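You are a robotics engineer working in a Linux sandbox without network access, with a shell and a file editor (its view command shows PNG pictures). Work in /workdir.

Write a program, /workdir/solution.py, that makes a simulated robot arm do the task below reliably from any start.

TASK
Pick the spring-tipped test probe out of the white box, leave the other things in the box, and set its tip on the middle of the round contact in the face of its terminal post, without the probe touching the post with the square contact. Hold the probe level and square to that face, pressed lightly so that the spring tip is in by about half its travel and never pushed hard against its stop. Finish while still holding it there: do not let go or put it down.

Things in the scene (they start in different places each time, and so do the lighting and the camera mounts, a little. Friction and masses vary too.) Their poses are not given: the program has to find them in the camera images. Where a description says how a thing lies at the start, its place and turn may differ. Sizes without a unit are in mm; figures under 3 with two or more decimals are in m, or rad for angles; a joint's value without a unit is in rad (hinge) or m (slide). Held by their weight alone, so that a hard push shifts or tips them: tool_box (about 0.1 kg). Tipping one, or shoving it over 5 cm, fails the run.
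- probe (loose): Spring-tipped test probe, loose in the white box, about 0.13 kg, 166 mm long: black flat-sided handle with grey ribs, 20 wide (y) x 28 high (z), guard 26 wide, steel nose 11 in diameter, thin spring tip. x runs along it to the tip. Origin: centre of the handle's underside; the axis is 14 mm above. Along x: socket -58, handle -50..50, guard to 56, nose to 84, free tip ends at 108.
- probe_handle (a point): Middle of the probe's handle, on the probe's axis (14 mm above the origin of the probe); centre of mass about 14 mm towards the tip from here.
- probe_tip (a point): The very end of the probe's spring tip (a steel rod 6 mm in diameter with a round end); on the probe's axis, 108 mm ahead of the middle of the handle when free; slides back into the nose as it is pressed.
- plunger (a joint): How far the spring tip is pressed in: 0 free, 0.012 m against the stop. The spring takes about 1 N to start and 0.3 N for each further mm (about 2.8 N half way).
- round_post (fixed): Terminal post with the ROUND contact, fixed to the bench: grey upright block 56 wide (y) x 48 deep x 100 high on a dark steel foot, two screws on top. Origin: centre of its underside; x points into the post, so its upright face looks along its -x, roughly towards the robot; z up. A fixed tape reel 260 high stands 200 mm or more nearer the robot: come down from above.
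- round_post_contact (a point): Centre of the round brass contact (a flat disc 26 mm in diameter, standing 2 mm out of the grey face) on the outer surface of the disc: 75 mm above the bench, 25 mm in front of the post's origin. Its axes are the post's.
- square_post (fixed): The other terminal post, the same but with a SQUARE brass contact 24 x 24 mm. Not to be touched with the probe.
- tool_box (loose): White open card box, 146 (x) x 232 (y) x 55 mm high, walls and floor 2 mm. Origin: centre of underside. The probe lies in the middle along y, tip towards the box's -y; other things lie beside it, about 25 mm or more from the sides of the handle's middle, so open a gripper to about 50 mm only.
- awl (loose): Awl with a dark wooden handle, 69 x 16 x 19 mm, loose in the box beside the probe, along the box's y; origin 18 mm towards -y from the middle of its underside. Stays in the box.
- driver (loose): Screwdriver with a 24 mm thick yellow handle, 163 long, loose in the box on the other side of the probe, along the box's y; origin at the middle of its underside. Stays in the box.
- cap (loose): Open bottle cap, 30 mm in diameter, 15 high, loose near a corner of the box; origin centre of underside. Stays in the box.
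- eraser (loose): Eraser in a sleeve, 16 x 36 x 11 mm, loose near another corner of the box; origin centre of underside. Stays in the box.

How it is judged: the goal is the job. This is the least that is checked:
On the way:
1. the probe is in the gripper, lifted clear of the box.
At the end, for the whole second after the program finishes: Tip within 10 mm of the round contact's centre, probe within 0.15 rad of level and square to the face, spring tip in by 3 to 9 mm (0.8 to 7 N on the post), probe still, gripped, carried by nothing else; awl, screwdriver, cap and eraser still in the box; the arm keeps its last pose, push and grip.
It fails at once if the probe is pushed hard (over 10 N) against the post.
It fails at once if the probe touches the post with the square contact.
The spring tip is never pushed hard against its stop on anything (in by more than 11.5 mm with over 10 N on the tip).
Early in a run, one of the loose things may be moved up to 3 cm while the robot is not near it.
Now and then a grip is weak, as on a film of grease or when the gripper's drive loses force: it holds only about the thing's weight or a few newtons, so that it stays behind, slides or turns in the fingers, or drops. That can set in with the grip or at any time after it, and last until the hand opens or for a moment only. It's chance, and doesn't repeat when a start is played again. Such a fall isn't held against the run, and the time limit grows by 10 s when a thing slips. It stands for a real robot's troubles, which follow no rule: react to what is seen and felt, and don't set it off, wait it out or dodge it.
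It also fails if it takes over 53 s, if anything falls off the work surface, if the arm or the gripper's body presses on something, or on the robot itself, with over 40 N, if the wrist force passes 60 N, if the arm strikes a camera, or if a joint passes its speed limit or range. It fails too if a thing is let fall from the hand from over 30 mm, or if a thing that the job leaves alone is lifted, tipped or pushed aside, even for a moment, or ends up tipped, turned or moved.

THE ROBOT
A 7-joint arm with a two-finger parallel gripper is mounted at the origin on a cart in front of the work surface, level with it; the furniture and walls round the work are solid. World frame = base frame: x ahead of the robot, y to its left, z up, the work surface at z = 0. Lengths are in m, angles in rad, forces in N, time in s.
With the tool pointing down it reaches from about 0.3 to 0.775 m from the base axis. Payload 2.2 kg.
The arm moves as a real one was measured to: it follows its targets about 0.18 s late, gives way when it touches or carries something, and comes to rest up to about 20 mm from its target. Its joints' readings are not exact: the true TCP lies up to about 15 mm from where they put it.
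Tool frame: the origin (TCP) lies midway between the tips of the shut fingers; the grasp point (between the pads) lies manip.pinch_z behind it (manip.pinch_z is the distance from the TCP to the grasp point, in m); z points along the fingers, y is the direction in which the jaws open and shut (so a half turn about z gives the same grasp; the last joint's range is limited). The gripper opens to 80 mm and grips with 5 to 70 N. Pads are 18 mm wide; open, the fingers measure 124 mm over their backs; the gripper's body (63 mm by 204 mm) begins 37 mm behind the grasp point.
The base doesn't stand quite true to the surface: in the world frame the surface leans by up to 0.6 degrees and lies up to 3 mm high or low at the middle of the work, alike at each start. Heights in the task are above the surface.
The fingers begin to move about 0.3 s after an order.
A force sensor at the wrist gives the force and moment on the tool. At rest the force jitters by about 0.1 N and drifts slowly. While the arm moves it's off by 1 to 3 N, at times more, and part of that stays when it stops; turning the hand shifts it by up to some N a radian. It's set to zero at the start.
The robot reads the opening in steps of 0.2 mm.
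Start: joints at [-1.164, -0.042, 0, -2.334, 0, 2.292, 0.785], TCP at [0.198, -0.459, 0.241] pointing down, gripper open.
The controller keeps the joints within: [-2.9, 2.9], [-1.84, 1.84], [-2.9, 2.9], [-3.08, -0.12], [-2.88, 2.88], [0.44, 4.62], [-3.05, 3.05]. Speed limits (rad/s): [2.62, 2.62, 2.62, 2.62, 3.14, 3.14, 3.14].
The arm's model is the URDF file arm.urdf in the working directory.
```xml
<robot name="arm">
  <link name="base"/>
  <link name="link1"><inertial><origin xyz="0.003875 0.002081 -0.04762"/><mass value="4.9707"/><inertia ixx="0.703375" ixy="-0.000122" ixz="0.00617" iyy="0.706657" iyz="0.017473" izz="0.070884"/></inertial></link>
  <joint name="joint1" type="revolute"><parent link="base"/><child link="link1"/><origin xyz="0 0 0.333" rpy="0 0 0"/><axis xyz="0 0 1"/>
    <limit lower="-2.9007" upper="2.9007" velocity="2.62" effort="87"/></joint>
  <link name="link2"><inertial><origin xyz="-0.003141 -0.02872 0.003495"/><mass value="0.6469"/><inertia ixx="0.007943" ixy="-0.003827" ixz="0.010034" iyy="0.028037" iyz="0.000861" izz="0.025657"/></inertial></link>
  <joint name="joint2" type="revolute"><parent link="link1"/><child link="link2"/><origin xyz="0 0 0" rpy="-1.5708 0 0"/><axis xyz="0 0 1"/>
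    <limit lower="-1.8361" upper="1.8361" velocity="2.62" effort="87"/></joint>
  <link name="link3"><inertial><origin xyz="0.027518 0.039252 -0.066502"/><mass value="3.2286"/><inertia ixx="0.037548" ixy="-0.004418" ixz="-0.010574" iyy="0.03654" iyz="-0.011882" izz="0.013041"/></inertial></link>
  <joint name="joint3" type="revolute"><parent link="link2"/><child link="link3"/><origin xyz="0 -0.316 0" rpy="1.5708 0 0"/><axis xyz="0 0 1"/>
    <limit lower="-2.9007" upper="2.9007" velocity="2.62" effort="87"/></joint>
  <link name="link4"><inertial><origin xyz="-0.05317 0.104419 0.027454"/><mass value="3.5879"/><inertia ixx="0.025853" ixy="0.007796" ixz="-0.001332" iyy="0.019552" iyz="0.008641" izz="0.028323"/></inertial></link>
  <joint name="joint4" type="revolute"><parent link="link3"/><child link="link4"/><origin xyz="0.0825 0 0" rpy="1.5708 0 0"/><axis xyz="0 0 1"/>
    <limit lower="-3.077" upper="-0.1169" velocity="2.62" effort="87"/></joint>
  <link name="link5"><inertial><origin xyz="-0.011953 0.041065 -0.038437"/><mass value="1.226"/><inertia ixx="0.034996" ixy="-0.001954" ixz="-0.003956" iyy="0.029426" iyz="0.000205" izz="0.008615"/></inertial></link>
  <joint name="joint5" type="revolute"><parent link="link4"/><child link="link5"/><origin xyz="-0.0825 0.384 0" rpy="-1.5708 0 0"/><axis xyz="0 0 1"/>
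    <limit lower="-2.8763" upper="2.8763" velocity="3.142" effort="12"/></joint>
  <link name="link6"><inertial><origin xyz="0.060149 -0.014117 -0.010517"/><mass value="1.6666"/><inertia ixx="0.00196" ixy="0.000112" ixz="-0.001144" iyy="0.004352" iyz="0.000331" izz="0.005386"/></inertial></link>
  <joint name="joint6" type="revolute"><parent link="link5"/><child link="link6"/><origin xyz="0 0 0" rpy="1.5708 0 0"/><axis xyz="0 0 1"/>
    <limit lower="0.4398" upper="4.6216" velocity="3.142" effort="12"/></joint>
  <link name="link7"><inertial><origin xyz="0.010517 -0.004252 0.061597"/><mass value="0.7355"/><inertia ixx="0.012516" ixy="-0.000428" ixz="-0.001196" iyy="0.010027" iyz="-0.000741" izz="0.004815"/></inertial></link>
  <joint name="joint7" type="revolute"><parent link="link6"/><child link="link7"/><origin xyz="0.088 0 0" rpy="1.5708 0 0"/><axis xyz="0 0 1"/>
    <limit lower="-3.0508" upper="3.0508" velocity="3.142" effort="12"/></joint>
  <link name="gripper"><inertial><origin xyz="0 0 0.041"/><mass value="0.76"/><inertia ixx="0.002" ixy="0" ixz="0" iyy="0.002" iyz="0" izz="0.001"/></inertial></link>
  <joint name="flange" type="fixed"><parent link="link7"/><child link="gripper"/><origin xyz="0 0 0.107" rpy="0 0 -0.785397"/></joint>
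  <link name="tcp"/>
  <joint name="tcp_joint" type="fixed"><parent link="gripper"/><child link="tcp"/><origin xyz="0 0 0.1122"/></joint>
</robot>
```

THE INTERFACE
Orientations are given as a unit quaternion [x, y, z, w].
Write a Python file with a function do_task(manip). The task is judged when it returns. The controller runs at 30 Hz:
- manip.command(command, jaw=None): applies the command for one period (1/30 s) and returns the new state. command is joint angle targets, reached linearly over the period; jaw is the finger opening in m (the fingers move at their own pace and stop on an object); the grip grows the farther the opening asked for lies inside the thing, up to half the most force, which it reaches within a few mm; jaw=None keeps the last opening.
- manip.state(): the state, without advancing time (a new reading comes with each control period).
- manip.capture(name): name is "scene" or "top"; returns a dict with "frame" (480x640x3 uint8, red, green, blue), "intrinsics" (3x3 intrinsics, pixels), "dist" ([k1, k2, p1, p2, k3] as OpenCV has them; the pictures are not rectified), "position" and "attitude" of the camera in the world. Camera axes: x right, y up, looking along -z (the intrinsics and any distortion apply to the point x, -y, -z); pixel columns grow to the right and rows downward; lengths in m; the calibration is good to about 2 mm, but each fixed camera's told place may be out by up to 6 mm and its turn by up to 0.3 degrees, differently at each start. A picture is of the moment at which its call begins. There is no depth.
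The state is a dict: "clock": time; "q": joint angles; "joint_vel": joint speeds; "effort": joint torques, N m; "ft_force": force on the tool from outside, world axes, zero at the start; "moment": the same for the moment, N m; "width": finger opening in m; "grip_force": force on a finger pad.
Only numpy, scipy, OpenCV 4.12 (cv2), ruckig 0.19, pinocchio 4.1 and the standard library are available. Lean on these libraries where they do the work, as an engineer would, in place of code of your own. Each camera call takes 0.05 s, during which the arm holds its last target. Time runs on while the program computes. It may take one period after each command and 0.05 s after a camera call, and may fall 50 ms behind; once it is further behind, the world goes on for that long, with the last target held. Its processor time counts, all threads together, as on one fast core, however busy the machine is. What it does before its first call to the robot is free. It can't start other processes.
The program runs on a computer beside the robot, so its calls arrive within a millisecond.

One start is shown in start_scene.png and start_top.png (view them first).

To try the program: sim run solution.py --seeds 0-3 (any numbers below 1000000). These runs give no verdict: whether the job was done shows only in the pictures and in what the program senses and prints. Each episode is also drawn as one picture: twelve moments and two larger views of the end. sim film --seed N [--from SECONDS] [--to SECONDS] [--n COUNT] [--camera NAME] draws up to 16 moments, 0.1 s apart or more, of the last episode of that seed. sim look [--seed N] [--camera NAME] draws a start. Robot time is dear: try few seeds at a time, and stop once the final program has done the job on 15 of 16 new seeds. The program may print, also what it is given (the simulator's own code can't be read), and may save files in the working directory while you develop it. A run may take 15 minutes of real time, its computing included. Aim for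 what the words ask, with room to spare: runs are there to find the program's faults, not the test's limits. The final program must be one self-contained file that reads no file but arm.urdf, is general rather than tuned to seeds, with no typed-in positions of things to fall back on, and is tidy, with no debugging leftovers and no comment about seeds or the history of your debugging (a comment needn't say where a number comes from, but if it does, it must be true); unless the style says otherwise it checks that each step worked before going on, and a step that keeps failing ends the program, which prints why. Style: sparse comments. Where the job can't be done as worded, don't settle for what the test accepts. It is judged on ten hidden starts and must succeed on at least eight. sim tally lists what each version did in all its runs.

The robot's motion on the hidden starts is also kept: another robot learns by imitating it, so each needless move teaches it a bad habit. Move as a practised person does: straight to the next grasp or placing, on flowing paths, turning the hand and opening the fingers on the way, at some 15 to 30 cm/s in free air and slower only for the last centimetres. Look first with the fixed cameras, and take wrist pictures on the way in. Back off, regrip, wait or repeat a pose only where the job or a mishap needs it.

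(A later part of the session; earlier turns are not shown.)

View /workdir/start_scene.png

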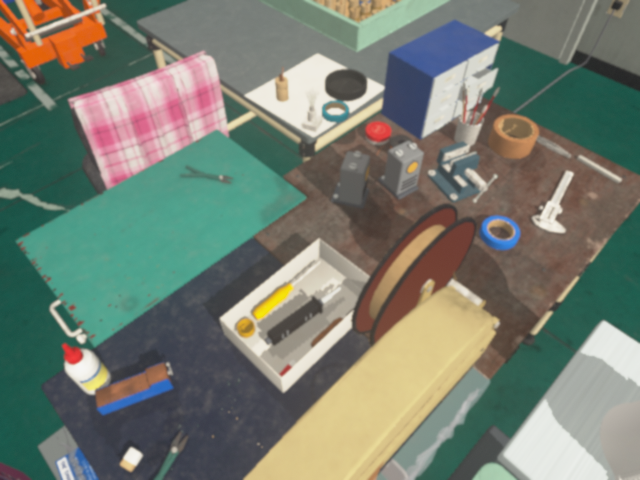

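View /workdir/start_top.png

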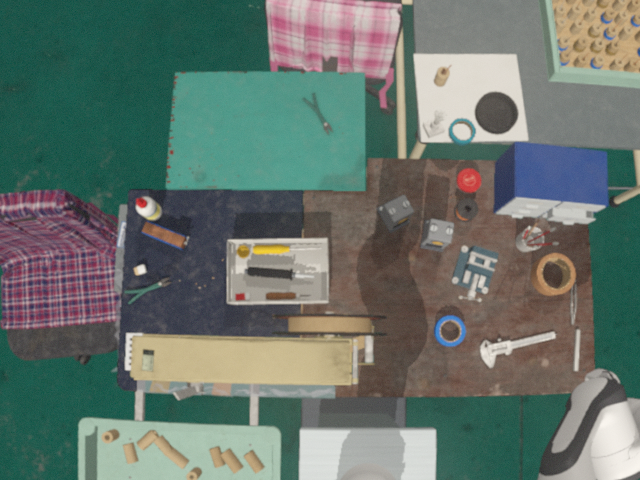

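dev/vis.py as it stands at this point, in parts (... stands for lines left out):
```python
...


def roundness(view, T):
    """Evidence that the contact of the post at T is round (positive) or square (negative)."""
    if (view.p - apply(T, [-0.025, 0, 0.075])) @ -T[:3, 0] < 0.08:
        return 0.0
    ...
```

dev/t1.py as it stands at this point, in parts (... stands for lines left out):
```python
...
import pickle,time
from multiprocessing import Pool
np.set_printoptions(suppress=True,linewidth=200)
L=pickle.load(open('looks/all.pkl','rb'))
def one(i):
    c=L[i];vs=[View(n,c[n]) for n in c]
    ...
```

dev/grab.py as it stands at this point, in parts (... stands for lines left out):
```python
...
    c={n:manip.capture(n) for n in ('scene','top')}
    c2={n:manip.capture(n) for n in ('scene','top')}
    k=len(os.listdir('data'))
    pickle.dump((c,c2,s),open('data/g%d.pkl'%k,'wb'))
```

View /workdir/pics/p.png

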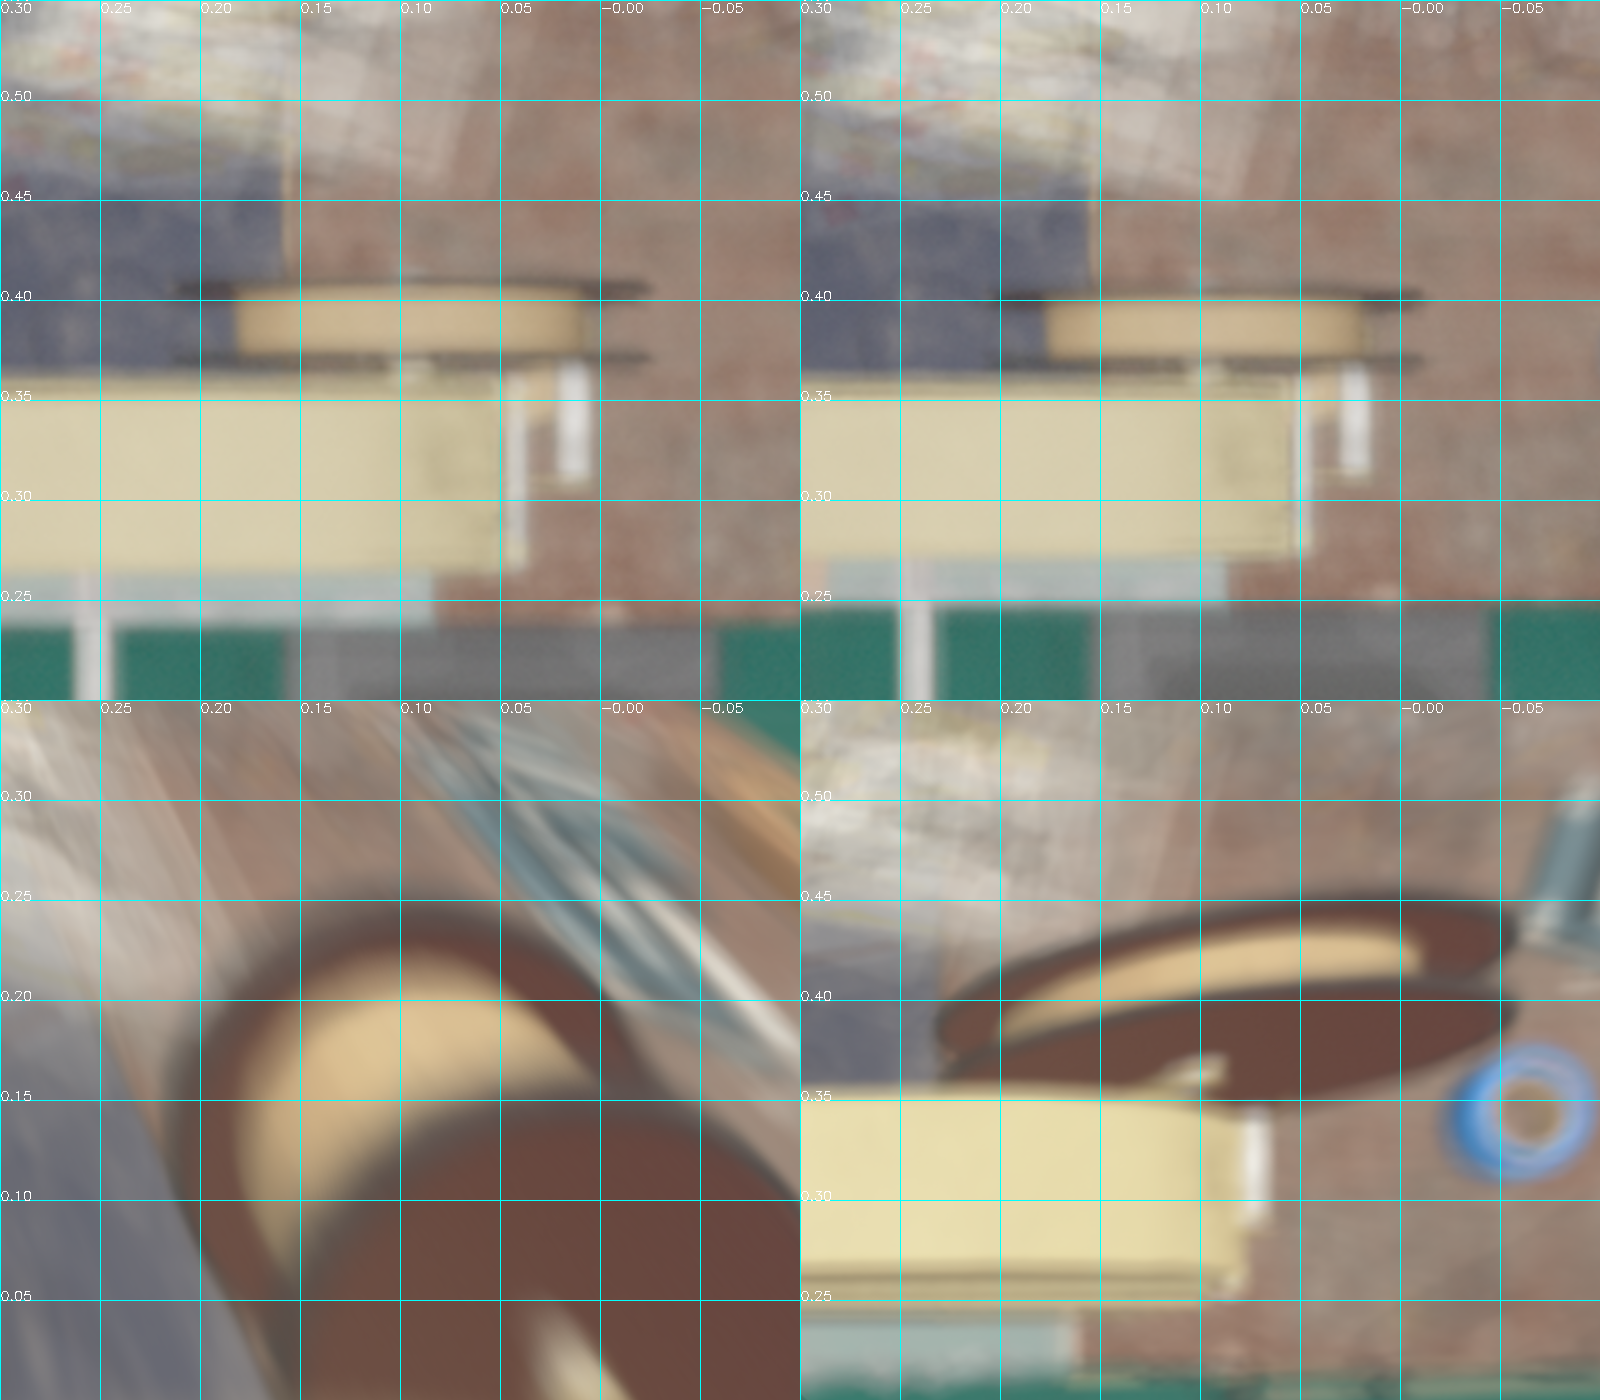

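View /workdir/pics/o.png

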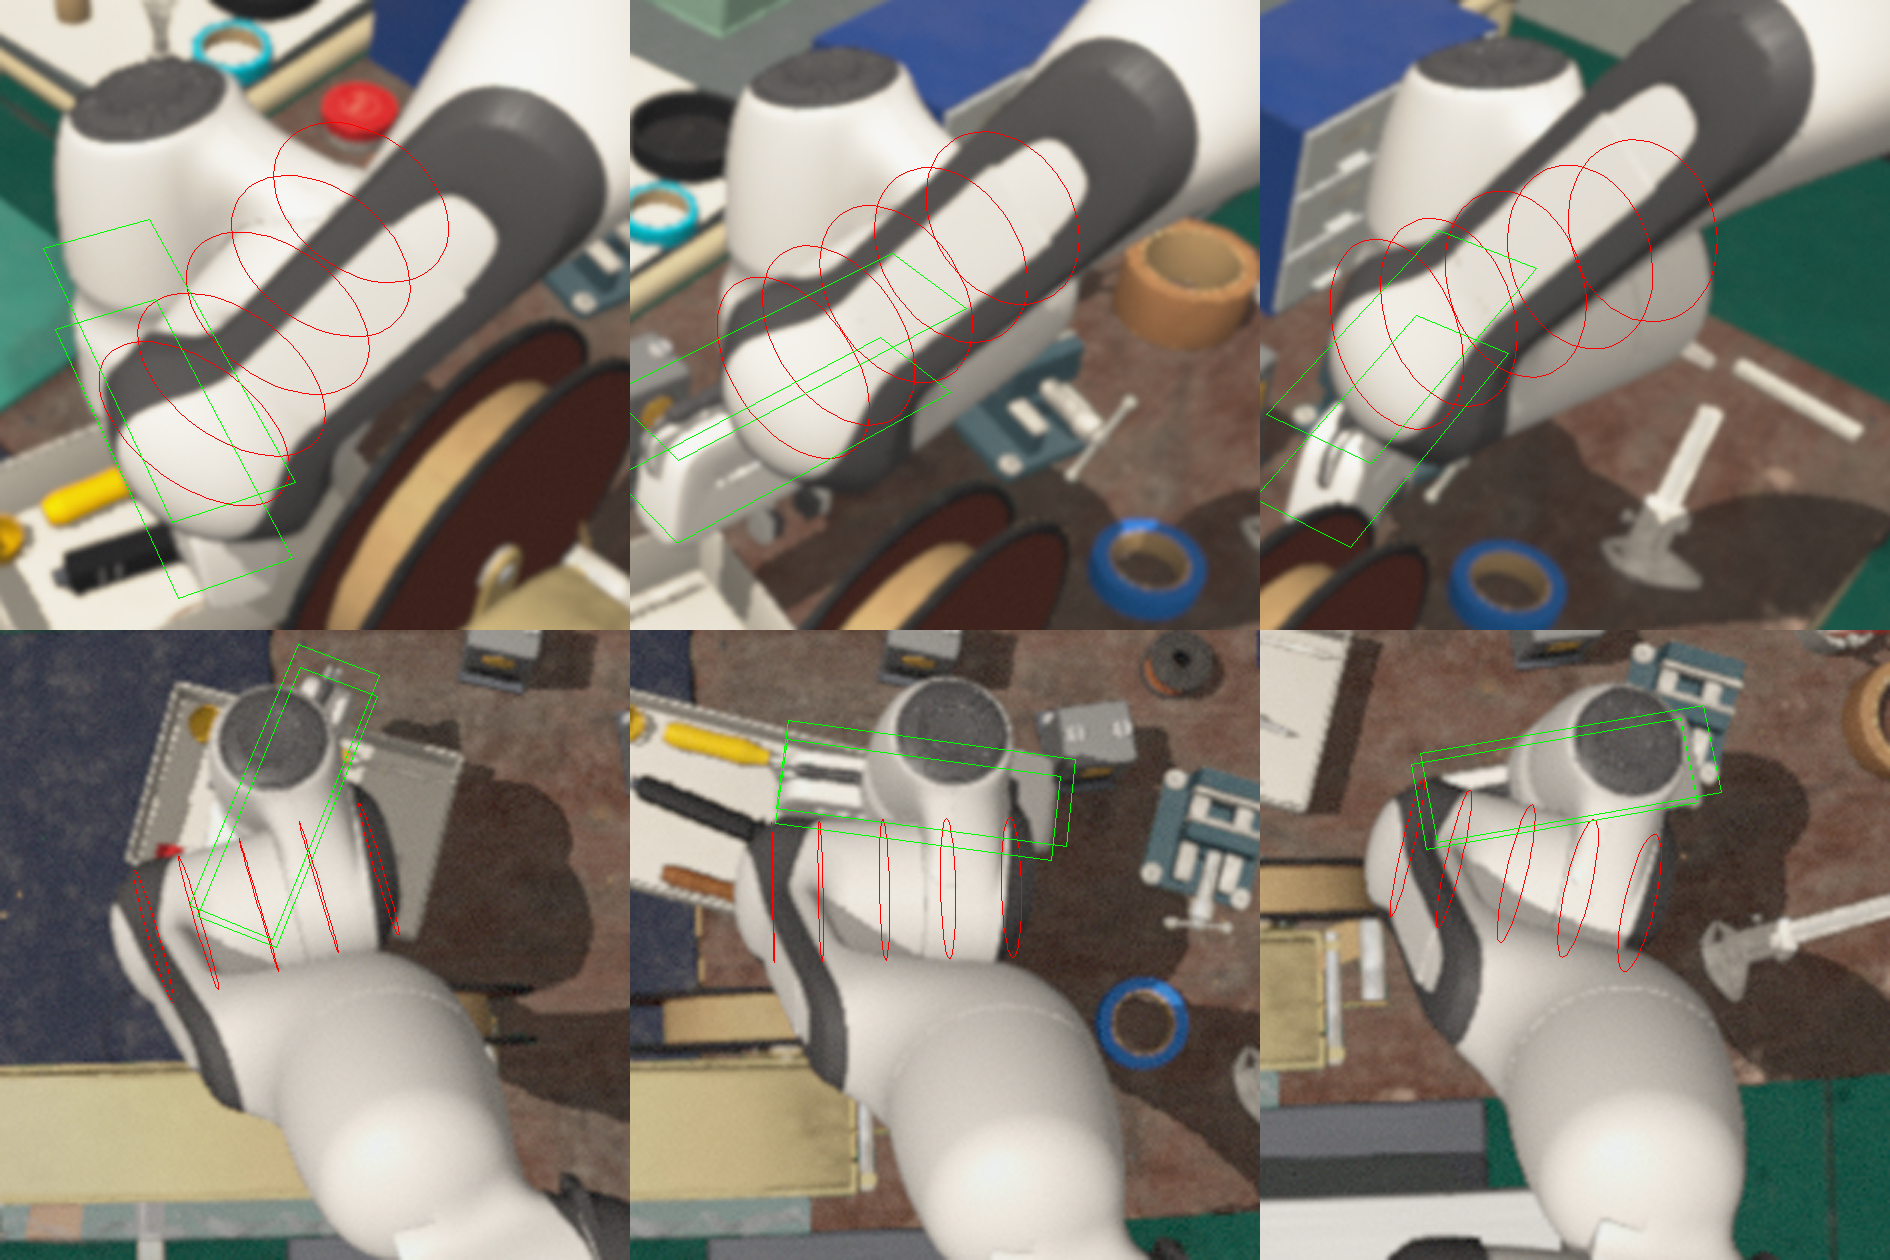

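```bash
cd /workdir; cat > solution.py <<'E'
"""Pick the test probe out of its box and hold its spring tip on the round contact.

The wrist hides the fingers from both cameras, so the arm is tracked by the dark cap on top of
the wrist. One filter ties the joint readings, the cameras and the things seen together.
"""
import itertools
import time

import cv2
import numpy as np
import pinocchio as pin
import ruckig
from scipy.spatial.transform import Rotation

cv2.setNumThreads(1)
MM, DT = 1e-3, 1 / 30

TIP = 0.108             # ahead of the middle of the handle, like BALANCE
BALANCE = 0.014
CONTACT_AT = np.array([-0.025, 0, 0.075])
SPRING_START, SPRING_RATE, HALF_TRAVEL = 1.0, 300.0, 0.006
AXIS_IN_BOX = 0.016
GRIP_RISE = 0.009       # grasp point above the probe's axis: keeps the gripper's body off the box's rim
OPENING = 0.044
CARRY_HEIGHT = 0.16
STANDOFF = 0.012
MAX_SKEW = 0.07

MODEL = pin.buildModelFromUrdf("arm.urdf")
DATA = MODEL.createData()


class Failure(Exception):
    """The job cannot go on."""


class Mishap(Exception):
    """The probe has to be picked up afresh."""


# ---------------------------------------------------------------- geometry

def rot(axis, angle):
    return cv2.Rodrigues(np.eye(3)["xyz".index(axis)] * float(angle))[0]


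def pose(p=(0, 0, 0), yaw=0.0, pitch=0.0, roll=0.0):
    T = np.eye(4)
    T[:3, :3], T[:3, 3] = pin.rpy.rpyToMatrix(float(roll), float(pitch), float(yaw)), p
    return T


def apply(T, points):
    return np.asarray(points) @ T[:3, :3].T + T[:3, 3]


def angles(T):
    return pin.rpy.matrixToRpy(np.array(T[:3, :3]))[::-1]


def wrap(angle):
    return (angle + np.pi) % (2 * np.pi) - np.pi


def frame(q, name):
    pin.forwardKinematics(MODEL, DATA, q)
    return pin.updateFramePlacement(MODEL, DATA, MODEL.getFrameId(name)).homogeneous


def jacobian(q, name):
    return pin.computeFrameJacobian(MODEL, DATA, q, MODEL.getFrameId(name), pin.LOCAL_WORLD_ALIGNED)


def solve_ik(T, swivel, q, rounds=3):
    """Joint 3 is set to `swivel`, which swings the elbow sideways."""
    q = q.copy()
    for _ in range(rounds):
        now = frame(q, "tcp")
        error = np.r_[T[:3, 3] - now[:3, 3], pin.log3(T[:3, :3] @ now[:3, :3].T), swivel - q[2]]
        step = np.linalg.solve(np.vstack([jacobian(q, "tcp"), np.eye(7)[2]]), error)
        q += step / max(1, np.abs(step).max() / 0.6)
        if np.abs(step).max() < 2e-3:
            break
    return q


def to_polar(T, swivel, near_yaw):
    """Hand pose as (radius, bearing, height, yaw, pitch, roll, swivel)."""
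    (x, y, z), (yaw, pitch, roll) = T[:3, 3], angles(T)
    return np.array([np.hypot(x, y), np.arctan2(y, x), z, near_yaw + wrap(yaw - near_yaw), pitch, roll, swivel])


def from_polar(x):
    return pose((x[0] * np.cos(x[1]), x[0] * np.sin(x[1]), x[2]), *x[3:6])


# ---------------------------------------------------------------- pictures

LINEAR = (255 * (np.arange(256) / 255) ** 2.2).astype(np.float32)
BLUR = {"scene": 1.0, "top": 0.75}
BENCH = np.dstack(np.meshgrid(np.arange(0.30, 0.82, 0.002), np.arange(-0.36, 0.48, 0.002), indexing="ij"))
IGNORE = 1


class View:
    """One picture with its calibration. `pulse` is called during long work, to keep the arm moving."""

    def __init__(self, name, shot, pulse):
        self.name, self.pulse = name, pulse
        self.image, self.K, self.dist = shot["frame"], shot["intrinsics"], shot["dist"]
        self.p = np.array(shot["position"])
        self.R = Rotation.from_quat(shot["attitude"]).as_matrix() * [1, -1, -1]

    def project(self, points):
        c = (np.asarray(points) - self.p) @ self.R
        x, y = c[..., 0] / c[..., 2], c[..., 1] / c[..., 2]
        k1, k2, p1, p2, k3 = self.dist
        r = x * x + y * y
        g = 1 + r * (k1 + r * (k2 + r * k3))
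        u = x * g + 2 * p1 * x * y + p2 * (r + 2 * x * x)
        v = y * g + 2 * p2 * x * y + p1 * (r + 2 * y * y)
        return np.stack([u * self.K[0, 0] + self.K[0, 2], v * self.K[1, 1] + self.K[1, 2]], -1)

    def plan(self, z, grid=BENCH):
        """The picture laid out on the level plane at height z."""
        self.pulse()
        uv = self.project(np.dstack([grid, np.full(grid.shape[:2], z)])).astype(np.float32)
        return cv2.remap(self.image, uv, None, cv2.INTER_LINEAR).astype(np.float32)

    def window(self, points, margin):
        uv, size = self.project(points), np.array(self.image.shape[1::-1])
        lo = np.clip(uv.min(0) - margin, 0, size - 8).astype(int)
        hi = np.clip(uv.max(0) + margin, lo + 8, size).astype(int)
        return (*lo, *(hi - lo))

    def crop(self, box):
        return self.image[box[1]:box[1] + box[3], box[0]:box[0] + box[2]]


class Solid:
    """Convex prism, sizes in mm; `paint` numbers the colours of its two ends and its sides."""

    def __init__(self, outline, axis, lo, hi, paint):
        n = len(outline)
        self.points = np.vstack([np.insert(outline, "xyz".index(axis), h, axis=1) for h in (lo, hi)]) * MM
        self.faces = [np.arange(n), np.arange(n) + n]
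        self.faces += [np.array([i, (i + 1) % n, (i + 1) % n + n, i + n]) for i in range(n)]
        self.paint = paint + paint[-1:] * (n + 2 - len(paint))
        self.centre = self.points.mean(0)
        a, b, c = np.array([self.points[f[:3]] for f in self.faces]).transpose(1, 0, 2)
        normals = np.cross(b - a, c - b)
        self.anchors, self.normals = a, normals * np.sign(((a - self.centre) * normals).sum(1))[:, None]


def oblong(a, b, at=(0, 0)):
    return np.array([[-a, -b], [a, -b], [a, b], [-a, b]]) / 2 + at


def disc(diameter, at=(0, 0), n=12):
    a = np.arange(n) * 2 * np.pi / n
    return np.c_[np.cos(a), np.sin(a)] * diameter / 2 * np.sqrt(a[1] / np.sin(a[1])) + at


# Edges are rounded, so the sharp-edged drawings are a little smaller than the things.
POST = [Solid(oblong(72, 62, (7, 0)), "z", 0, 8, [IGNORE]),
        Solid(oblong(45.5, 53.5, (0.25, 0)), "z", 6, 99.5, [2, 2, 3, 4, 5, 4]),
        Solid(oblong(48, 40, (0, 30)), "x", -24.1, -24, [IGNORE]),
        *(Solid(disc(14, (1.5, y)), "z", 99.5, 106, [6, 6, 8]) for y in (-18, 18)),
        *(Solid(oblong(14, 2, (1.5, y)), "z", 105.9, 106, [8]) for y in (-18, 18))]
CONTACTS = {"round": Solid(disc(26, (0, 75), 16), "x", -25, -23, [7]),
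            "square": Solid(oblong(24, 24, (0, 75)), "x", -25, -23, [7])}
PROBE = [Solid(disc(11), "x", -58, -50, [2]),
         Solid(oblong(18, 25), "x", -50, 50, [3]),
         Solid(oblong(23, 25), "x", 50, 56, [3]),
         Solid(disc(13), "x", 56, 62, [2]),
         Solid(disc(10.5), "x", 62, 84, [4]),
         Solid(disc(5.5, n=8), "x", 84, 107, [4])]
PROBE_POINTS = np.vstack([solid.points for solid in PROBE])


def probe_parts(view, T):
    eye = (view.p - T[:3, 3]) @ T[:3, 0]
    return [(solid, T) for solid in sorted(PROBE, key=lambda s: -abs(s.centre[0] - eye))]


def render(view, box, parts, count):
    """The share of each pixel of `box` that each colour covers; colour 0 is the background."""
    view.pulse()
    (u0, v0, w, h), fine = box, 4
    canvas = np.zeros((h * fine, w * fine), np.uint8)
    for solid, T in parts:
        eye = (view.p - T[:3, 3]) @ T[:3, :3]
        uv = view.project(apply(T, solid.points)) - (u0, v0)
        uv = np.rint(((uv + 0.5) * fine - 0.5) * 16).astype(np.int32)
        for i in np.flatnonzero(((eye - solid.anchors) * solid.normals).sum(1) > 0):
            cv2.fillConvexPoly(canvas, uv[solid.faces[i]], solid.paint[i], cv2.LINE_8, 4)
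    cover = np.empty((count, h, w), np.float32)
    for k in range(count):
        share = cv2.resize(cv2.compare(canvas, k, cv2.CMP_EQ), (w, h), interpolation=cv2.INTER_AREA)
        cover[k] = cv2.GaussianBlur(share.astype(np.float32) / 255, (0, 0), BLUR[view.name])
    return cover.reshape(count, -1).T


def fill_in(image, known):
    """A smooth guess at what lies behind a thing, from the pixels round it."""
    known = known.reshape(image.shape[:2]).astype(np.float32) + 1e-4
    near = cv2.GaussianBlur(np.dstack([image * known[..., None], known]), (0, 0), 2.0)
    return (near[..., :-1] / near[..., -1:]).reshape(known.size, -1)


def fit(view, box, model, x, steps, rounds=8):
    """Adjusts x until the drawing of model(x) matches the picture; the colours are fitted too."""
    image = LINEAR[view.crop(box)]
    seen = image.reshape(-1, 3)
    x, steps = np.array(x, float), np.array(steps)
    count = 1 + max(max(solid.paint) for solid, _ in model(x))
    trust = np.ones(len(seen), np.float32)
    for _ in range(rounds):
        cover = render(view, box, model(x), count)
        behind = fill_in(image, cover[:, 0] > 0.97)
        use = (cover[:, IGNORE] < 0.1) & (cover[:, 0] < 0.995)
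        A, rest = cover[use, 2:], (seen - cover[:, :1] * behind)[use]
        Aw = A * trust[use, None]
        colours = np.linalg.solve(Aw.T @ A + 0.05 * np.eye(count - 2), Aw.T @ rest + 0.05 * seen[use].mean(0))
        error = rest - A @ colours
        size = (error ** 2).mean(1)
        trust[use] = 1 / (1 + size / (4 * np.median(size) + 1))
        changes = [(render(view, box, model(x + d), count) - render(view, box, model(x - d), count))[use] / 2
                   for d in np.diag(steps)]
        J = np.array([c[:, :1] * behind[use] + c[:, 2:] @ colours for c in changes])
        Jw = (J * trust[use, None]).reshape(len(x), -1)
        move = 1.3 * np.linalg.solve(Jw @ J.reshape(len(x), -1).T + np.eye(len(x)), Jw @ error.ravel())
        x += steps * np.clip(move, -3, 3)
        if np.abs(move).max() < 0.08:
            break
    return x


def stencil(reach, yaw):
    """Coordinates in mm, along and across a thing turned by yaw, of the plan's cells round it."""
    span = np.dstack(np.meshgrid(*[np.arange(-reach, reach + 1, 2.0)] * 2, indexing="ij"))
    return (span @ rot("z", yaw)[:2, :2]).transpose(2, 0, 1)


def match(plan, template):
    pad = [n // 2 for n in template.shape for _ in range(2)]
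    template = cv2.GaussianBlur(template.astype(np.float32), (0, 0), 1.0)
    return cv2.copyMakeBorder(cv2.matchTemplate(plan, template, cv2.TM_CCOEFF_NORMED), *pad, cv2.BORDER_CONSTANT)


def peak(scores):
    return np.unravel_index(scores.argmax(), scores.shape)


def spot_posts(views):
    """Rough (x, y, yaw), in each view, of the two places where both show a plain top with two screws."""
    yaws, scores = np.arange(-0.9, 0.91, 0.15), {}
    for name, view in views.items():
        plan = view.plan(0.102)
        grey = 1.5 * plan.min(2) - 0.5 * plan.max(2)
        scores[name] = []
        for yaw in yaws:
            view.pulse()
            x, y = np.abs(stencil(36, yaw))
            scores[name].append(match(grey, ((x < 24) & (y < 28)) + 1.3 * (np.hypot(x, y - 18) < 6)))
    both = np.array([a + cv2.dilate(b, np.ones((19, 19))) for a, b in zip(scores["top"], scores["scene"])]) / 2
    found = []
    for _ in range(2):
        k, i, j = peak(both)
        if both[k, i, j] < 0.66:
            raise Failure("could not find both terminal posts")
        di, dj = peak(scores["scene"][k][i - 9:i + 10, j - 9:j + 10])
        found.append({"top": np.r_[BENCH[i, j], yaws[k]], "scene": np.r_[BENCH[i + di - 9, j + dj - 9], yaws[k]]})
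        both[:, max(i - 25, 0):i + 26, max(j - 25, 0):j + 26] = -1
    return found


def standing(x):
    return pose((x[0], x[1], 0), x[2])


def fit_post(view, guess, other):
    """Pose of one post; the other is left out of the comparison where it stands in front."""
    nearer = np.linalg.norm(other[:2] - view.p[:2]) < np.linalg.norm(guess[:2] - view.p[:2])
    screen = [(Solid(oblong(52, 60), "z", 0, 108, [IGNORE]), standing(other))] if nearer else []
    box = view.window(apply(standing(guess), POST[1].points), 10)
    return standing(fit(view, box, lambda x: [(s, standing(x)) for s in POST + [CONTACTS["round"]]] + screen,
                        guess, [MM, MM, 0.04]))


def roundness(view, T):
    """Evidence that the contact of the post at T is round (positive) or square (negative)."""
    sight = view.p - apply(T, CONTACT_AT)
    if -sight @ T[:3, 0] < 0.08:
        return 0.0
    face = Solid(oblong(44, 42, (0, 75)), "x", -23.1, -23, [2])
    box = view.window(apply(T, face.points), 4)
    brass = view.crop(box).reshape(-1, 3) @ [1.0, 1.0, -2.0]
    use = render(view, box, [(face, T), (CONTACTS["square"], T)], 8)[:, 0] < 0.4
    pixel = view.R[:, :2] * np.linalg.norm(sight) / view.K[0, 0]

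    def misfit(solid):
        def drawn(shift):
            return render(view, box, [(solid, pose(pixel @ shift) @ T)], 8)[use, 7]
        shift = np.zeros(2)
        for _ in range(4):
            slopes = [drawn(shift + d) - drawn(shift - d) for d in np.eye(2) / 2]
            A = np.column_stack([drawn(shift), *slopes, np.ones(use.sum())])
            c = np.linalg.lstsq(A, brass[use], rcond=None)[0]
            shift += np.clip(c[1:3] / c[0], -0.7, 0.7)
        return np.mean((brass[use] - A @ c) ** 2)
    return use.sum() * np.log(misfit(CONTACTS["square"]) / misfit(CONTACTS["round"]))


def find_reel(view):
    """Centre of the reel, from its pale core between two dark flanges."""
    x, y = np.abs(np.meshgrid(np.arange(-22, 23, 2), np.arange(-120, 121, 2), indexing="ij"))
    score = match(view.plan(0.17)[..., 0], 1.0 * ((x < 15) & (y < 84)) - 0.4 * ((x > 15) & (x < 21)))
    if score.max() < 0.5:
        raise Failure("could not find the tape reel")
    return np.r_[BENCH[peak(score)], 0.14]


def spot_probe(view, near=None):
    """Rough (x, y, yaw) of the black handle on the box's pale floor, and its contrast."""
    grid, yaws = BENCH[::2, ::2], np.arange(-np.pi, 0, 0.13)
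    if near is not None:
        grid, yaws = stencil(112, 0)[:, ::2, ::2].transpose(1, 2, 0) * MM + near[:2], near[2] + np.arange(-0.5, 0.51, 0.1)
    plan, scores = view.plan(AXIS_IN_BOX, grid).max(2), []
    for yaw in yaws:
        view.pulse()
        x, y = np.abs(stencil(64, yaw)[:, ::2, ::2])
        bar, rim = (x < 53) & (y < 10), (x < 64) & (y < 27) & ((y > 17) | (x > 58))
        scores.append(cv2.filter2D(plan, -1, (rim / rim.sum() - bar / bar.sum()).astype(np.float32)))
    k, i, j = peak(np.array(scores))
    return np.r_[grid[i, j], yaws[k]], scores[k][i, j]


def lying(x):
    return pose((x[0], x[1], AXIS_IN_BOX), x[2])


def fit_probe(view, guess):
    box = view.window(apply(lying(guess), PROBE_POINTS), 8)
    return lying(fit(view, box, lambda x: probe_parts(view, lying(x)), guess, [MM, MM, 0.02]))


CAP = pose((0.088, 0.055, 0), yaw=-0.216)       # in the frame of link 6; the cap faces along its y
CAP_RADII = np.array([0.0349, 0, 0.0339])


def find_cap(view, T, reach):
    """Pixel of the centre of the wrist's cap, expected at pose T, from its dark-to-white rim."""
    a = np.linspace(0, 2 * np.pi, 48, endpoint=False)
    sight = (view.p - T[:3, 3]) @ T[:3, :3] / np.linalg.norm(view.p - T[:3, 3])
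    if sight[1] < 0.8:
        a = a[np.cos(a) * sight[0] + np.sin(a) * sight[2] > 0]
    rim, ahead = (view.project(apply(T, np.c_[np.cos(b), 0 * b, np.sin(b)] * CAP_RADII)) for b in (a, a + 0.01))
    centre = view.project(T[:3, 3])
    if sight[1] < 0.15 or (rim < 8).any() or (rim > np.array(view.image.shape[1::-1]) - 8).any():
        return None
    normal = (ahead - rim)[:, ::-1] * [1, -1]
    normal *= (np.sign(((rim - centre) * normal).sum(1)) / np.linalg.norm(normal, axis=1))[:, None]
    grey = view.image[..., 1].astype(np.float32)

    def sample(uv):
        return cv2.remap(grey, uv.astype(np.float32), None, cv2.INTER_LINEAR, borderMode=cv2.BORDER_REPLICATE)
    shifts = np.mgrid[-reach:reach + 1, -reach:reach + 1].reshape(2, -1).T
    at = rim + shifts[:, None]
    shift = 1.0 * shifts[np.minimum(sample(at + 1.5 * normal) - sample(at - 2 * normal), 90).mean(1).argmax()]
    depth = np.arange(-3.5, 3.6, 0.25)
    for _ in range(2):
        profile = sample((rim + shift)[:, None] + normal[:, None] * depth[:, None])
        slope = profile[:, 4:] - profile[:, :-4]
        weight = np.maximum(slope - 0.6 * slope.max(1, keepdims=True), 0) + 1e-9
        offset, good = weight @ depth[2:-2] / weight.sum(1), slope.max(1) > 15
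        for limit in (1.5, 0.9, 0.7):
            step = np.linalg.lstsq(normal[good], offset[good], rcond=None)[0]
            good &= np.abs(offset - normal @ step) < limit
            if good.mean() < 0.6:
                return None
        shift += step
    return centre + shift


# ---------------------------------------------------------------- calibration

class Survey:
    """Kalman filter over the errors of the joint readings, the cameras and the places of things."""
    JOINTS, CAP_PLACE = slice(0, 7), slice(7, 10)
    CAMERAS = {"scene": slice(10, 16), "top": slice(16, 22)}

    def __init__(self):
        self.x = np.zeros(22)
        self.cov = np.diag(np.r_[[0.006] * 7, 1.5 * MM, 1.5 * MM, 0.5 * MM, [0.003] * 12] ** 2)
        self.points = {}

    def camera_shift(self, view, p):
        shift = np.zeros((3, len(self.x)))
        shift[:, self.CAMERAS[view.name]] = np.hstack([np.eye(3), -pin.skew(p - view.p)])
        return shift

    def as_seen(self, view, T):
        """Pose T where the view's own calibration would put it."""
        return pose(self.camera_shift(view, T[:3, 3]) @ self.x) @ T

    def observe(self, view, uv, p, effect, sigma):
        """Takes in pixel uv of the point p + effect @ x, unless it is far out."""
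        slope = (view.project(p + MM * np.eye(3)) - view.project(p - MM * np.eye(3))).T / (2 * MM)
        effect = effect + self.camera_shift(view, p)
        H, surprise = slope @ effect, uv - view.project(p + effect @ self.x)
        S = H @ self.cov @ H.T + sigma ** 2 * np.eye(2)
        if surprise @ np.linalg.solve(S, surprise) > 30:
            return False
        gain = self.cov @ H.T @ np.linalg.inv(S)
        self.x, self.cov = self.x + gain @ surprise, self.cov - gain @ H @ self.cov
        return True

    def add(self, name, sightings, height_sigma=0.003):
        """Enters a point from (view, place found in that view) pairs."""
        n = len(self.x)
        self.x, self.cov = np.pad(self.x, (0, 3)), np.pad(self.cov, (0, 3))
        self.cov[n:, n:] = np.diag([0.05, 0.05, height_sigma]) ** 2
        self.points[name] = (sightings[0][1], n)
        return all([self.observe(view, view.project(p), sightings[0][1], np.eye(3, n + 3, n), 0.3)
                    for view, p in sightings])

    def place(self, name):
        p, n = self.points[name]
        return p + self.x[n:n + 3]

    def sight_wrist(self, view, state):
        q = state["q"]
        link, J = frame(q, "link6"), jacobian(q, "link6")
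        p = apply(link, CAP[:3, 3])
        effect = np.zeros((3, len(self.x)))
        effect[:, self.JOINTS] = J[:3] - pin.skew(p - link[:3, 3]) @ J[3:]
        effect[:, self.CAP_PLACE] = link[:3, :3]
        uv = find_cap(view, self.as_seen(view, pose(effect @ self.x) @ link @ CAP), 14)
        speed = np.linalg.norm(effect[:, self.JOINTS] @ state["joint_vel"])
        return uv is not None and self.observe(view, uv, p, effect, 0.4 + 5 * speed)


# ---------------------------------------------------------------- motion

class Stroke:
    """One jerk-limited step in the hand's polar coordinates. Overlapping strokes add up and so blend."""

    def __init__(self, step, start, speed=0.3, at_least=0.3):
        self.step, self.start = np.array(step, float), start
        length = max(np.linalg.norm(self.step[:3] * [1, 0.55, 1]), 0.2 * np.abs(self.step[3:]).max(), 1e-4)
        ask = ruckig.InputParameter(1)
        ask.target_position = [1.0]
        ask.max_velocity, ask.max_acceleration, ask.max_jerk = [speed / length], [0.8 / length], [4.0 / length]
        self.progress = ruckig.Trajectory(1)
        ruckig.Ruckig(1).calculate(ask, self.progress)
        self.duration = max(self.progress.duration, at_least)
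        self.end = start + self.duration

    def at(self, t):
        share = min(max((t - self.start) / self.duration, 0), 1)
        return self.step * self.progress.at_time(share * self.progress.duration)[0][0]


def only(axis, amount):
    return np.eye(7)[axis] * amount


class Arm:
    """Follows the sum of its strokes. The hand frame sits at the grasp point, x along the probe, z up."""
    JOINT_SPRING, TOOL_SPRING = np.array([40, 30, 50, 25, 35, 25, 10.0]), np.repeat([400, 15.0], 3)
    JOINT_DAMPER, TOOL_DAMPER = np.array([4, 6, 5, 5, 3, 2, 1.0]), np.repeat([37, 2.0], 3)
    FRICTION = np.array([0.95, 1.1, 1.0, 1.05, 0.4, 0.6, 0.5])
    DELAY = 0.07

    def __init__(self, manip, survey):
        self.manip, self.survey = manip, survey
        self.state = manip.state()
        self.q = self.state["q"].copy()
        self.offsets, self.trim = np.zeros(7), np.zeros(7)
        self.history, self.strokes = [(self.now - 1, self.q)], []
        self.jaw, self.load = None, 3.0
        self.called = time.process_time()
        self.set_tool(0)

    def set_tool(self, half_turns):
        """Chooses which way round the hand takes the probe; only while at rest."""
        self.tool = pose((0, 0, -self.manip.pinch_z), yaw=half_turns * np.pi, roll=np.pi)
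        hand = frame(self.q + self.offsets, "tcp") @ np.linalg.inv(self.tool)
        self.origin = to_polar(hand, self.q[2], -np.pi / 2 - half_turns * np.pi)

    @property
    def now(self):
        return self.state["clock"]

    def hand(self, q=None):
        q = self.state["q"] if q is None else q
        return frame(q + self.survey.x[Survey.JOINTS], "tcp") @ np.linalg.inv(self.tool)

    def planned(self, t, extra=()):
        return self.origin + sum(s.at(t) for s in [*self.strokes, *extra])

    def goal(self):
        return self.origin + sum(s.step for s in self.strokes)

    def end(self):
        return max([self.now] + [s.end for s in self.strokes])

    def add(self, step, start=None, **pace):
        self.strokes.append(Stroke(step, self.now if start is None else max(start, self.now), **pace))
        return self.strokes[-1]

    def halt(self):
        """Brakes, and forgets the rest of the plan."""
        here, speed = self.planned(self.now), (self.planned(self.now + DT) - self.planned(self.now)) / DT
        brake = Stroke(0.3 * speed, self.now, at_least=0.6)
        brake.start -= brake.duration / 2
        brake.end -= brake.duration / 2
        self.origin, self.strokes = here - brake.step / 2, [brake]

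    def tick(self, lead=0.0):
        self.state = self.manip.state()
        self.origin = self.origin + sum(s.step for s in self.strokes if s.end < self.now - DT)
        self.strokes = [s for s in self.strokes if s.end >= self.now - DT]
        self.offsets += 0.15 * (self.survey.x[Survey.JOINTS] - self.offsets)
        t = self.now + DT + lead
        before, q, after = (solve_ik(from_polar(x) @ self.tool, x[6], self.q + self.offsets) - self.offsets
                            for x in (self.planned(t + d) for d in (-DT, 0, DT)))
        self.q, self.history = q, self.history[-12:] + [(t, q)]
        times, past = zip(*self.history)
        error = np.array([np.interp(self.now - self.DELAY, times, c) for c in np.transpose(past)]) - self.state["q"]
        speed, accel = (after - before) / (2 * DT), (after + before - 2 * q) / DT ** 2

        # The arm acts as a damped spring with dry friction: offset the target by the torque it needs.
        J = jacobian(q, "gripper")
        spring = np.diag(self.JOINT_SPRING) + J.T * self.TOOL_SPRING @ J
        damper = np.diag(self.JOINT_DAMPER) + J.T * self.TOOL_DAMPER @ J
        self.trim = np.clip(self.trim + 2.5 * DT * spring @ error, -5, 5)
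        torque = damper @ speed + pin.crba(MODEL, DATA, q) @ accel + J[2] * self.load + self.trim
        torque += 0.8 * self.FRICTION * np.tanh((speed + 6 * error) / 0.008)
        self.state = self.manip.command(q + 0.3 * error + np.linalg.solve(spring, torque), self.jaw)
        self.called = time.process_time()

    def pulse(self):
        if self.strokes and time.process_time() - self.called > 0.022:
            self.tick()

    def capture(self, name):
        """A picture, and the state at its moment."""
        self.tick(lead=0.025)
        state, shot = self.state, self.manip.capture(name)
        self.called = time.process_time()
        return View(name, shot, self.pulse), state


# ---------------------------------------------------------------- clearance

def spheres(*rows):
    return np.array(rows) * MM


ARM_SPHERES = {
    "link5": spheres((0, 80, -45, 42), (0, 75, -90, 40), (0, 55, -150, 45), (0, 10, -220, 60)),
    "link6": spheres(*((0, 0, z, 47) for z in (18, -5, -28, -50, -70, -86)), (88, 15, 0, 48), (88, -30, 0, 46)),
    "tcp": spheres((0, 0, -135, 46), *((0, y, z, 28) for y in range(-78, 79, 26) for z in (-72, -98)),
                   *((0, s * y, z, r) for s in (-1, 1) for y, z, r in ((13, -8, 10), (17, -22, 11), (20, -36, 12))))}
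PROBE_SPHERES = spheres(*((x, 0, 0, 10) for x in range(-48, 47, 4)), (53, 9, 0, 4), (53, -9, 0, 4),
                        *((x, 0, 0, 6) for x in range(58, 104, 5)))


def placed(T, balls):
    return np.c_[apply(T, balls[:, :3]), balls[:, 3]]


def arm_spheres(q):
    return np.vstack([placed(frame(q, name), balls) for name, balls in ARM_SPHERES.items()])


def gap(outside, balls):
    """Least distance of the spheres from a shape, given how far their centres lie outside each of its sides."""
    return (np.linalg.norm(np.maximum(outside, 0), axis=1) + np.minimum(outside.max(1), 0) - balls[:, 3]).min()


def reel_gap(centre, balls):
    d = balls[:, :3] - centre
    return gap(np.c_[np.abs(d[:, 0]) - 0.021, np.hypot(d[:, 1], d[:, 2]) - 0.12], balls)


def post_gap(T, balls):
    return gap(np.abs(apply(np.linalg.inv(T), balls[:, :3]) - [0, 0, 0.05]) - [0.024, 0.028, 0.053], balls)


def crowding(distance, wanted):
    return (max(wanted - distance, 0) / 0.004) ** 2


# ---------------------------------------------------------------- the job

class Job:
    def __init__(self, manip):
        self.survey = Survey()
        self.arm = Arm(manip, self.survey)
        self.holding = False
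        self.next_camera = itertools.cycle(("top", "scene"))

    def post(self, name):
        return pose(self.survey.place(name), self.yaws[name]) @ pose((0, 0, -0.09))

    def find_things(self):
        views = self.first = {name: self.arm.capture(name)[0] for name in ("scene", "top")}
        self.survey.add("reel", [(views["top"], find_reel(views["top"]))])
        spots = spot_posts(views)
        posts = [{name: fit_post(view, a[name], b[name]) for name, view in views.items()}
                 for a, b in (spots, spots[::-1])]
        votes = [sum(roundness(views[name], T) for name, T in post.items()) for post in posts]
        if abs(votes[0] - votes[1]) < 15:
            raise Failure("could not tell the round contact from the square one")
        self.yaws = {}
        for name, k in zip(("square", "round"), np.argsort(votes)):
            self.yaws[name] = np.mean([angles(T)[0] for T in posts[k].values()])
            if not self.survey.add(name, [(views[n], apply(T, (0, 0, 0.09))) for n, T in posts[k].items()]):
                raise Failure("the cameras disagree about the posts")
        rough, contrast = spot_probe(views["top"])
        if contrast < 50:
            raise Failure("could not find the probe in the box")
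        self.enter_probe({view: fit_probe(view, spot_probe(view, rough)[0]) for view in views.values()})
        print("votes", np.round(votes), "round", self.survey.place("round").round(3), round(self.yaws["round"], 2))

    def enter_probe(self, found):
        if not self.survey.add("probe", [(view, T[:3, 3]) for view, T in found.items()]):
            raise Failure("the cameras disagree about the probe")
        self.yaws["probe"] = np.mean([angles(T)[0] for T in found.values()])

    def probe(self):
        return pose(self.survey.place("probe"), self.yaws["probe"])

    def joints(self, hand, swivel, tool):
        """Joint angles for a hand pose, with joint 7 wound the way the arm will come to it."""
        bearing, yaw = np.arctan2(hand[1, 3], hand[0, 3]), angles(hand)[0] - abs(angles(tool)[0])
        start = np.array([bearing - 0.8 * swivel, 0.4, swivel, -2.1, 0, 2.5, wrap(0.785 + bearing - yaw)])
        return solve_ik(hand @ tool, swivel, start, 10)

    def grasp_pose(self, along, lean):
        return self.probe() @ pose((along, 0, 0), roll=lean) @ pose((0, 0, GRIP_RISE))

    def tip_pose(self, skew, depth):
        """The probe's pose with its free tip `depth` beyond the contact."""
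        return self.post("round") @ pose(CONTACT_AT, skew) @ pose((depth - TIP, 0, 0))

    def plan(self):
        """Chooses where to hold the probe, and how to hold the elbow, for room at the box and at the post."""
        arm, reel, square = self.arm, self.survey.place("reel"), self.post("square")
        best = None
        for along, skew in itertools.product(BALANCE + MM * np.array([0, -12, 12, 22, -24, -36, -48]),
                                             MAX_SKEW * np.array([0, -0.5, 0.5, -1, 1])):
            cost = ((along - BALANCE) / 0.025) ** 2 + 4 * (skew / MAX_SKEW) ** 2
            if best and cost > best[0]:
                continue
            held = pose((along, 0, GRIP_RISE))
            room = np.inf
            for depth in (-STANDOFF, HALF_TRAVEL):
                T = self.tip_pose(skew, depth)
                balls = np.vstack([placed(T, PROBE_SPHERES), placed(T @ held @ arm.tool, ARM_SPHERES["tcp"])])
                room = min(room, post_gap(square, balls), reel_gap(reel, balls), reel_gap(reel - [0, 0, 0.05], balls))
            cost += crowding(room, 0.013)
            if best is None or cost < best[0]:
                best = (cost, along, skew, room)
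        _, self.along, self.skew, room = best
        if room < 0.002:
            raise Failure("no room to hold the probe square to the round contact: the other post or the reel is in the way")

        def posture(hands, tool):
            options = []
            for (extra, hand), swivel in itertools.product(hands, np.arange(-1.2, 1.21, 0.2)):
                q = self.joints(hand, swivel, tool)
                room = reel_gap(reel, arm_spheres(q))
                cost = crowding(room, 0.012) + (swivel / 0.5) ** 2 + (extra / 0.04) ** 2 + (max(abs(q[6]) - 2.75, 0) / 0.07) ** 2
                options.append((cost, swivel, extra, room, q[6]))
            return min(options)
        outward = np.sign(self.probe()[:2, 1] @ self.probe()[:2, 3])
        at_box = [(lean, self.grasp_pose(self.along, lean)) for lean in -outward * np.array([0, 0.04, 0.08])]
        at_post = [(0, self.tip_pose(self.skew, -STANDOFF) @ pose((self.along, 0, GRIP_RISE)))]
        ways = []
        for turns in (0, 1):
            tool = pose(arm.tool[:3, 3], yaw=turns * np.pi, roll=np.pi)
            a, b = posture(at_box, tool), posture(at_post, tool)
            ways.append((a[0] + b[0] + 0.5 * turns, turns, a, b))
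        _, turns, (_, self.box_swivel, self.lean, *_), (_, self.post_swivel, *_) = min(ways)
        print("plan", np.round([self.along, self.skew, room], 3), turns, np.round(min(ways)[2:], 3).tolist())
        return turns

    def run(self, until, looks=0.0):
        """Follows the plan up to a time, sighting the wrist every `looks` seconds."""
        due = self.arm.now
        while self.arm.now < until:
            if looks and self.arm.now >= due:
                self.look(next(self.next_camera))
                due = self.arm.now + looks
            else:
                self.arm.tick()

    def look(self, name):
        view, state = self.arm.capture(name)
        self.survey.sight_wrist(view, state)
        return view, state

    def aim(self, hand, swivel, rise=0.0, start=None, **pace):
        goal = self.arm.goal()
        return self.arm.add(to_polar(hand, swivel, goal[3]) + only(2, rise) - goal, start, **pace)

    def travel(self, hand, swivel, start, holding=None):
        """Crosses at carrying height to above a pose, bowing outwards if the reel is in the way."""
        arm, reel = self.arm, self.survey.place("reel")
        step = to_polar(hand, swivel, 0)
        step[2], step[3] = CARRY_HEIGHT, wrap(step[3] + np.pi / 4) - np.pi / 4 + self.wind
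        cross = Stroke(step - arm.goal(), max(start, arm.now))
        options = []
        for bow in (0, 0.03, 0.06, 0.09):
            half = 0.5 * cross.duration
            strokes = [cross, Stroke(only(0, bow), cross.start, at_least=half),
                       Stroke(only(0, -bow), cross.start + half + 2 * bow, at_least=half)]
            q, gaps = arm.q, []
            for t in np.linspace(arm.now, strokes[-1].end, 16):
                x = arm.planned(t, strokes)
                q = solve_ik(from_polar(x) @ arm.tool, x[6], q)
                balls = arm_spheres(q)
                if holding is not None:
                    balls = np.vstack([balls, placed(from_polar(x) @ holding, PROBE_SPHERES)])
                if t >= cross.start:
                    gaps.append(reel_gap(reel, balls))
            options.append((min(gaps), bow, strokes))
            if min(gaps) > min(0.02, gaps[0] - MM, gaps[-1] - MM):
                break
        print("bow", [(round(a, 3), b) for a, b, _ in options])
        arm.strokes += max(options, key=lambda option: option[0])[2]

    def pick(self):
        arm = self.arm
        self.travel(self.grasp_pose(self.along, self.lean), self.box_swivel, arm.now)
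        arm.jaw = OPENING
        arrival = arm.end()
        self.run(arrival - 1.2)
        self.run(arrival - 0.35, 0.15)
        s = self.aim(self.grasp_pose(self.along, self.lean), self.box_swivel, 0.03, speed=0.18)
        self.run(s.end - 0.3, 0.1)
        s = self.aim(self.grasp_pose(self.along, self.lean), self.box_swivel, speed=0.05)
        self.run(s.end - 0.2, 0.15)
        arm.jaw = 0.0
        self.run(s.end + 0.55, 0.15)
        print("grip", arm.now, arm.state["width"], arm.state["grip_force"])
        self.grasp_q = arm.state["q"]

    def held(self):
        """The probe's pose in the hand; the pads centre and square it."""
        p = apply(np.linalg.inv(self.arm.hand(self.grasp_q)), self.survey.place("probe"))
        return pose((p[0], 0, p[2]))

    def press_pose(self, depth):
        return self.tip_pose(self.skew, depth) @ np.linalg.inv(self.held())

    def carry(self):
        arm = self.arm
        arm.load += 1.3
        s = arm.add(only(2, CARRY_HEIGHT - arm.goal()[2]), speed=0.25)
        self.travel(self.press_pose(-STANDOFF), self.post_swivel, s.end - 0.35, self.held())
        while arm.now < arm.end() - 0.25:
            self.look("scene")
            self.run(arm.now + 0.15)
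        s = self.aim(self.press_pose(-STANDOFF), self.post_swivel, speed=0.12)
        self.run(s.end, 0.1)
        s = self.aim(self.press_pose(-STANDOFF), self.post_swivel)
        self.run(s.end + 0.3, 0.1)
        print("held", self.held()[:3, 3].round(4), arm.now)

    def press(self):
        arm = self.arm
        axis = self.tip_pose(self.skew, 0)[:3, 0]
        tare = []
        for _ in range(8):
            arm.tick()
            tare.append(arm.state["ft_force"])
        tare = np.mean(tare, 0)
        s = self.aim(self.press_pose(HALF_TRAVEL), self.post_swivel, speed=0.015)
        while arm.now < s.end + 1.0:
            arm.tick()
            if (tare - arm.state["ft_force"]) @ axis > 4:
                arm.halt()
        print("force", (tare - arm.state["ft_force"]) @ axis)
        self.run(arm.now + 0.4, 0.1)
        print(self.survey.x[:22].round(4))


def do_task(manip):
    job = Job(manip)
    try:
        job.find_things()
        turns = job.plan()
        job.arm.set_tool(turns)
        job.wind = -2 * np.pi * turns
        job.pick()
        job.carry()
        job.press()
    except Failure as reason:
        print("Stopped:", reason)
E
cat > dev/off.py <<'E'
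import sys;sys.path.insert(0,'.');sys.path.insert(0,'dev')
import solution as S, pickle, numpy as np, time, io, contextlib
from multiprocessing import Pool
np.set_printoptions(suppress=True,linewidth=200)
L=pickle.load(open('looks/all.pkl','rb'))
for i in range(12): L[i]=pickle.load(open('data/g%d.pkl'%i,'rb'))[0]
class Fake:
    pinch_z=.0088
    def __init__(s,c): s.c=c;s.t=0;s.q=np.array([-1.164,-.042,0,-2.334,0,2.292,.785])
    def state(s): return dict(clock=s.t,q=s.q,joint_vel=np.zeros(7),ft_force=np.zeros(3),moment=np.zeros(3),width=.02,grip_force=35)
    def command(s,c,jaw=None): s.t+=1/30;return s.state()
    def capture(s,n): return s.c[n]
def one(i):
    b=io.StringIO()
    with contextlib.redirect_stdout(b):
        j=S.Job(Fake(L[i]));t=time.process_time()
        try:
            j.find_things();t1=time.process_time();print(j.survey.place('reel').round(3),j.survey.place('probe').round(3),round(j.yaws['probe'],2));j.plan();print('t %.2f %.2f'%(t1-t,time.process_time()-t1))
        except S.Failure as e: print('FAIL',e)
    return '%d %s'%(i,b.getvalue().replace('\n',' | '))
if __name__=='__main__':
    for o in Pool(4).map(one,sorted(L)): print(o)
E
python3 dev/off.py
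```

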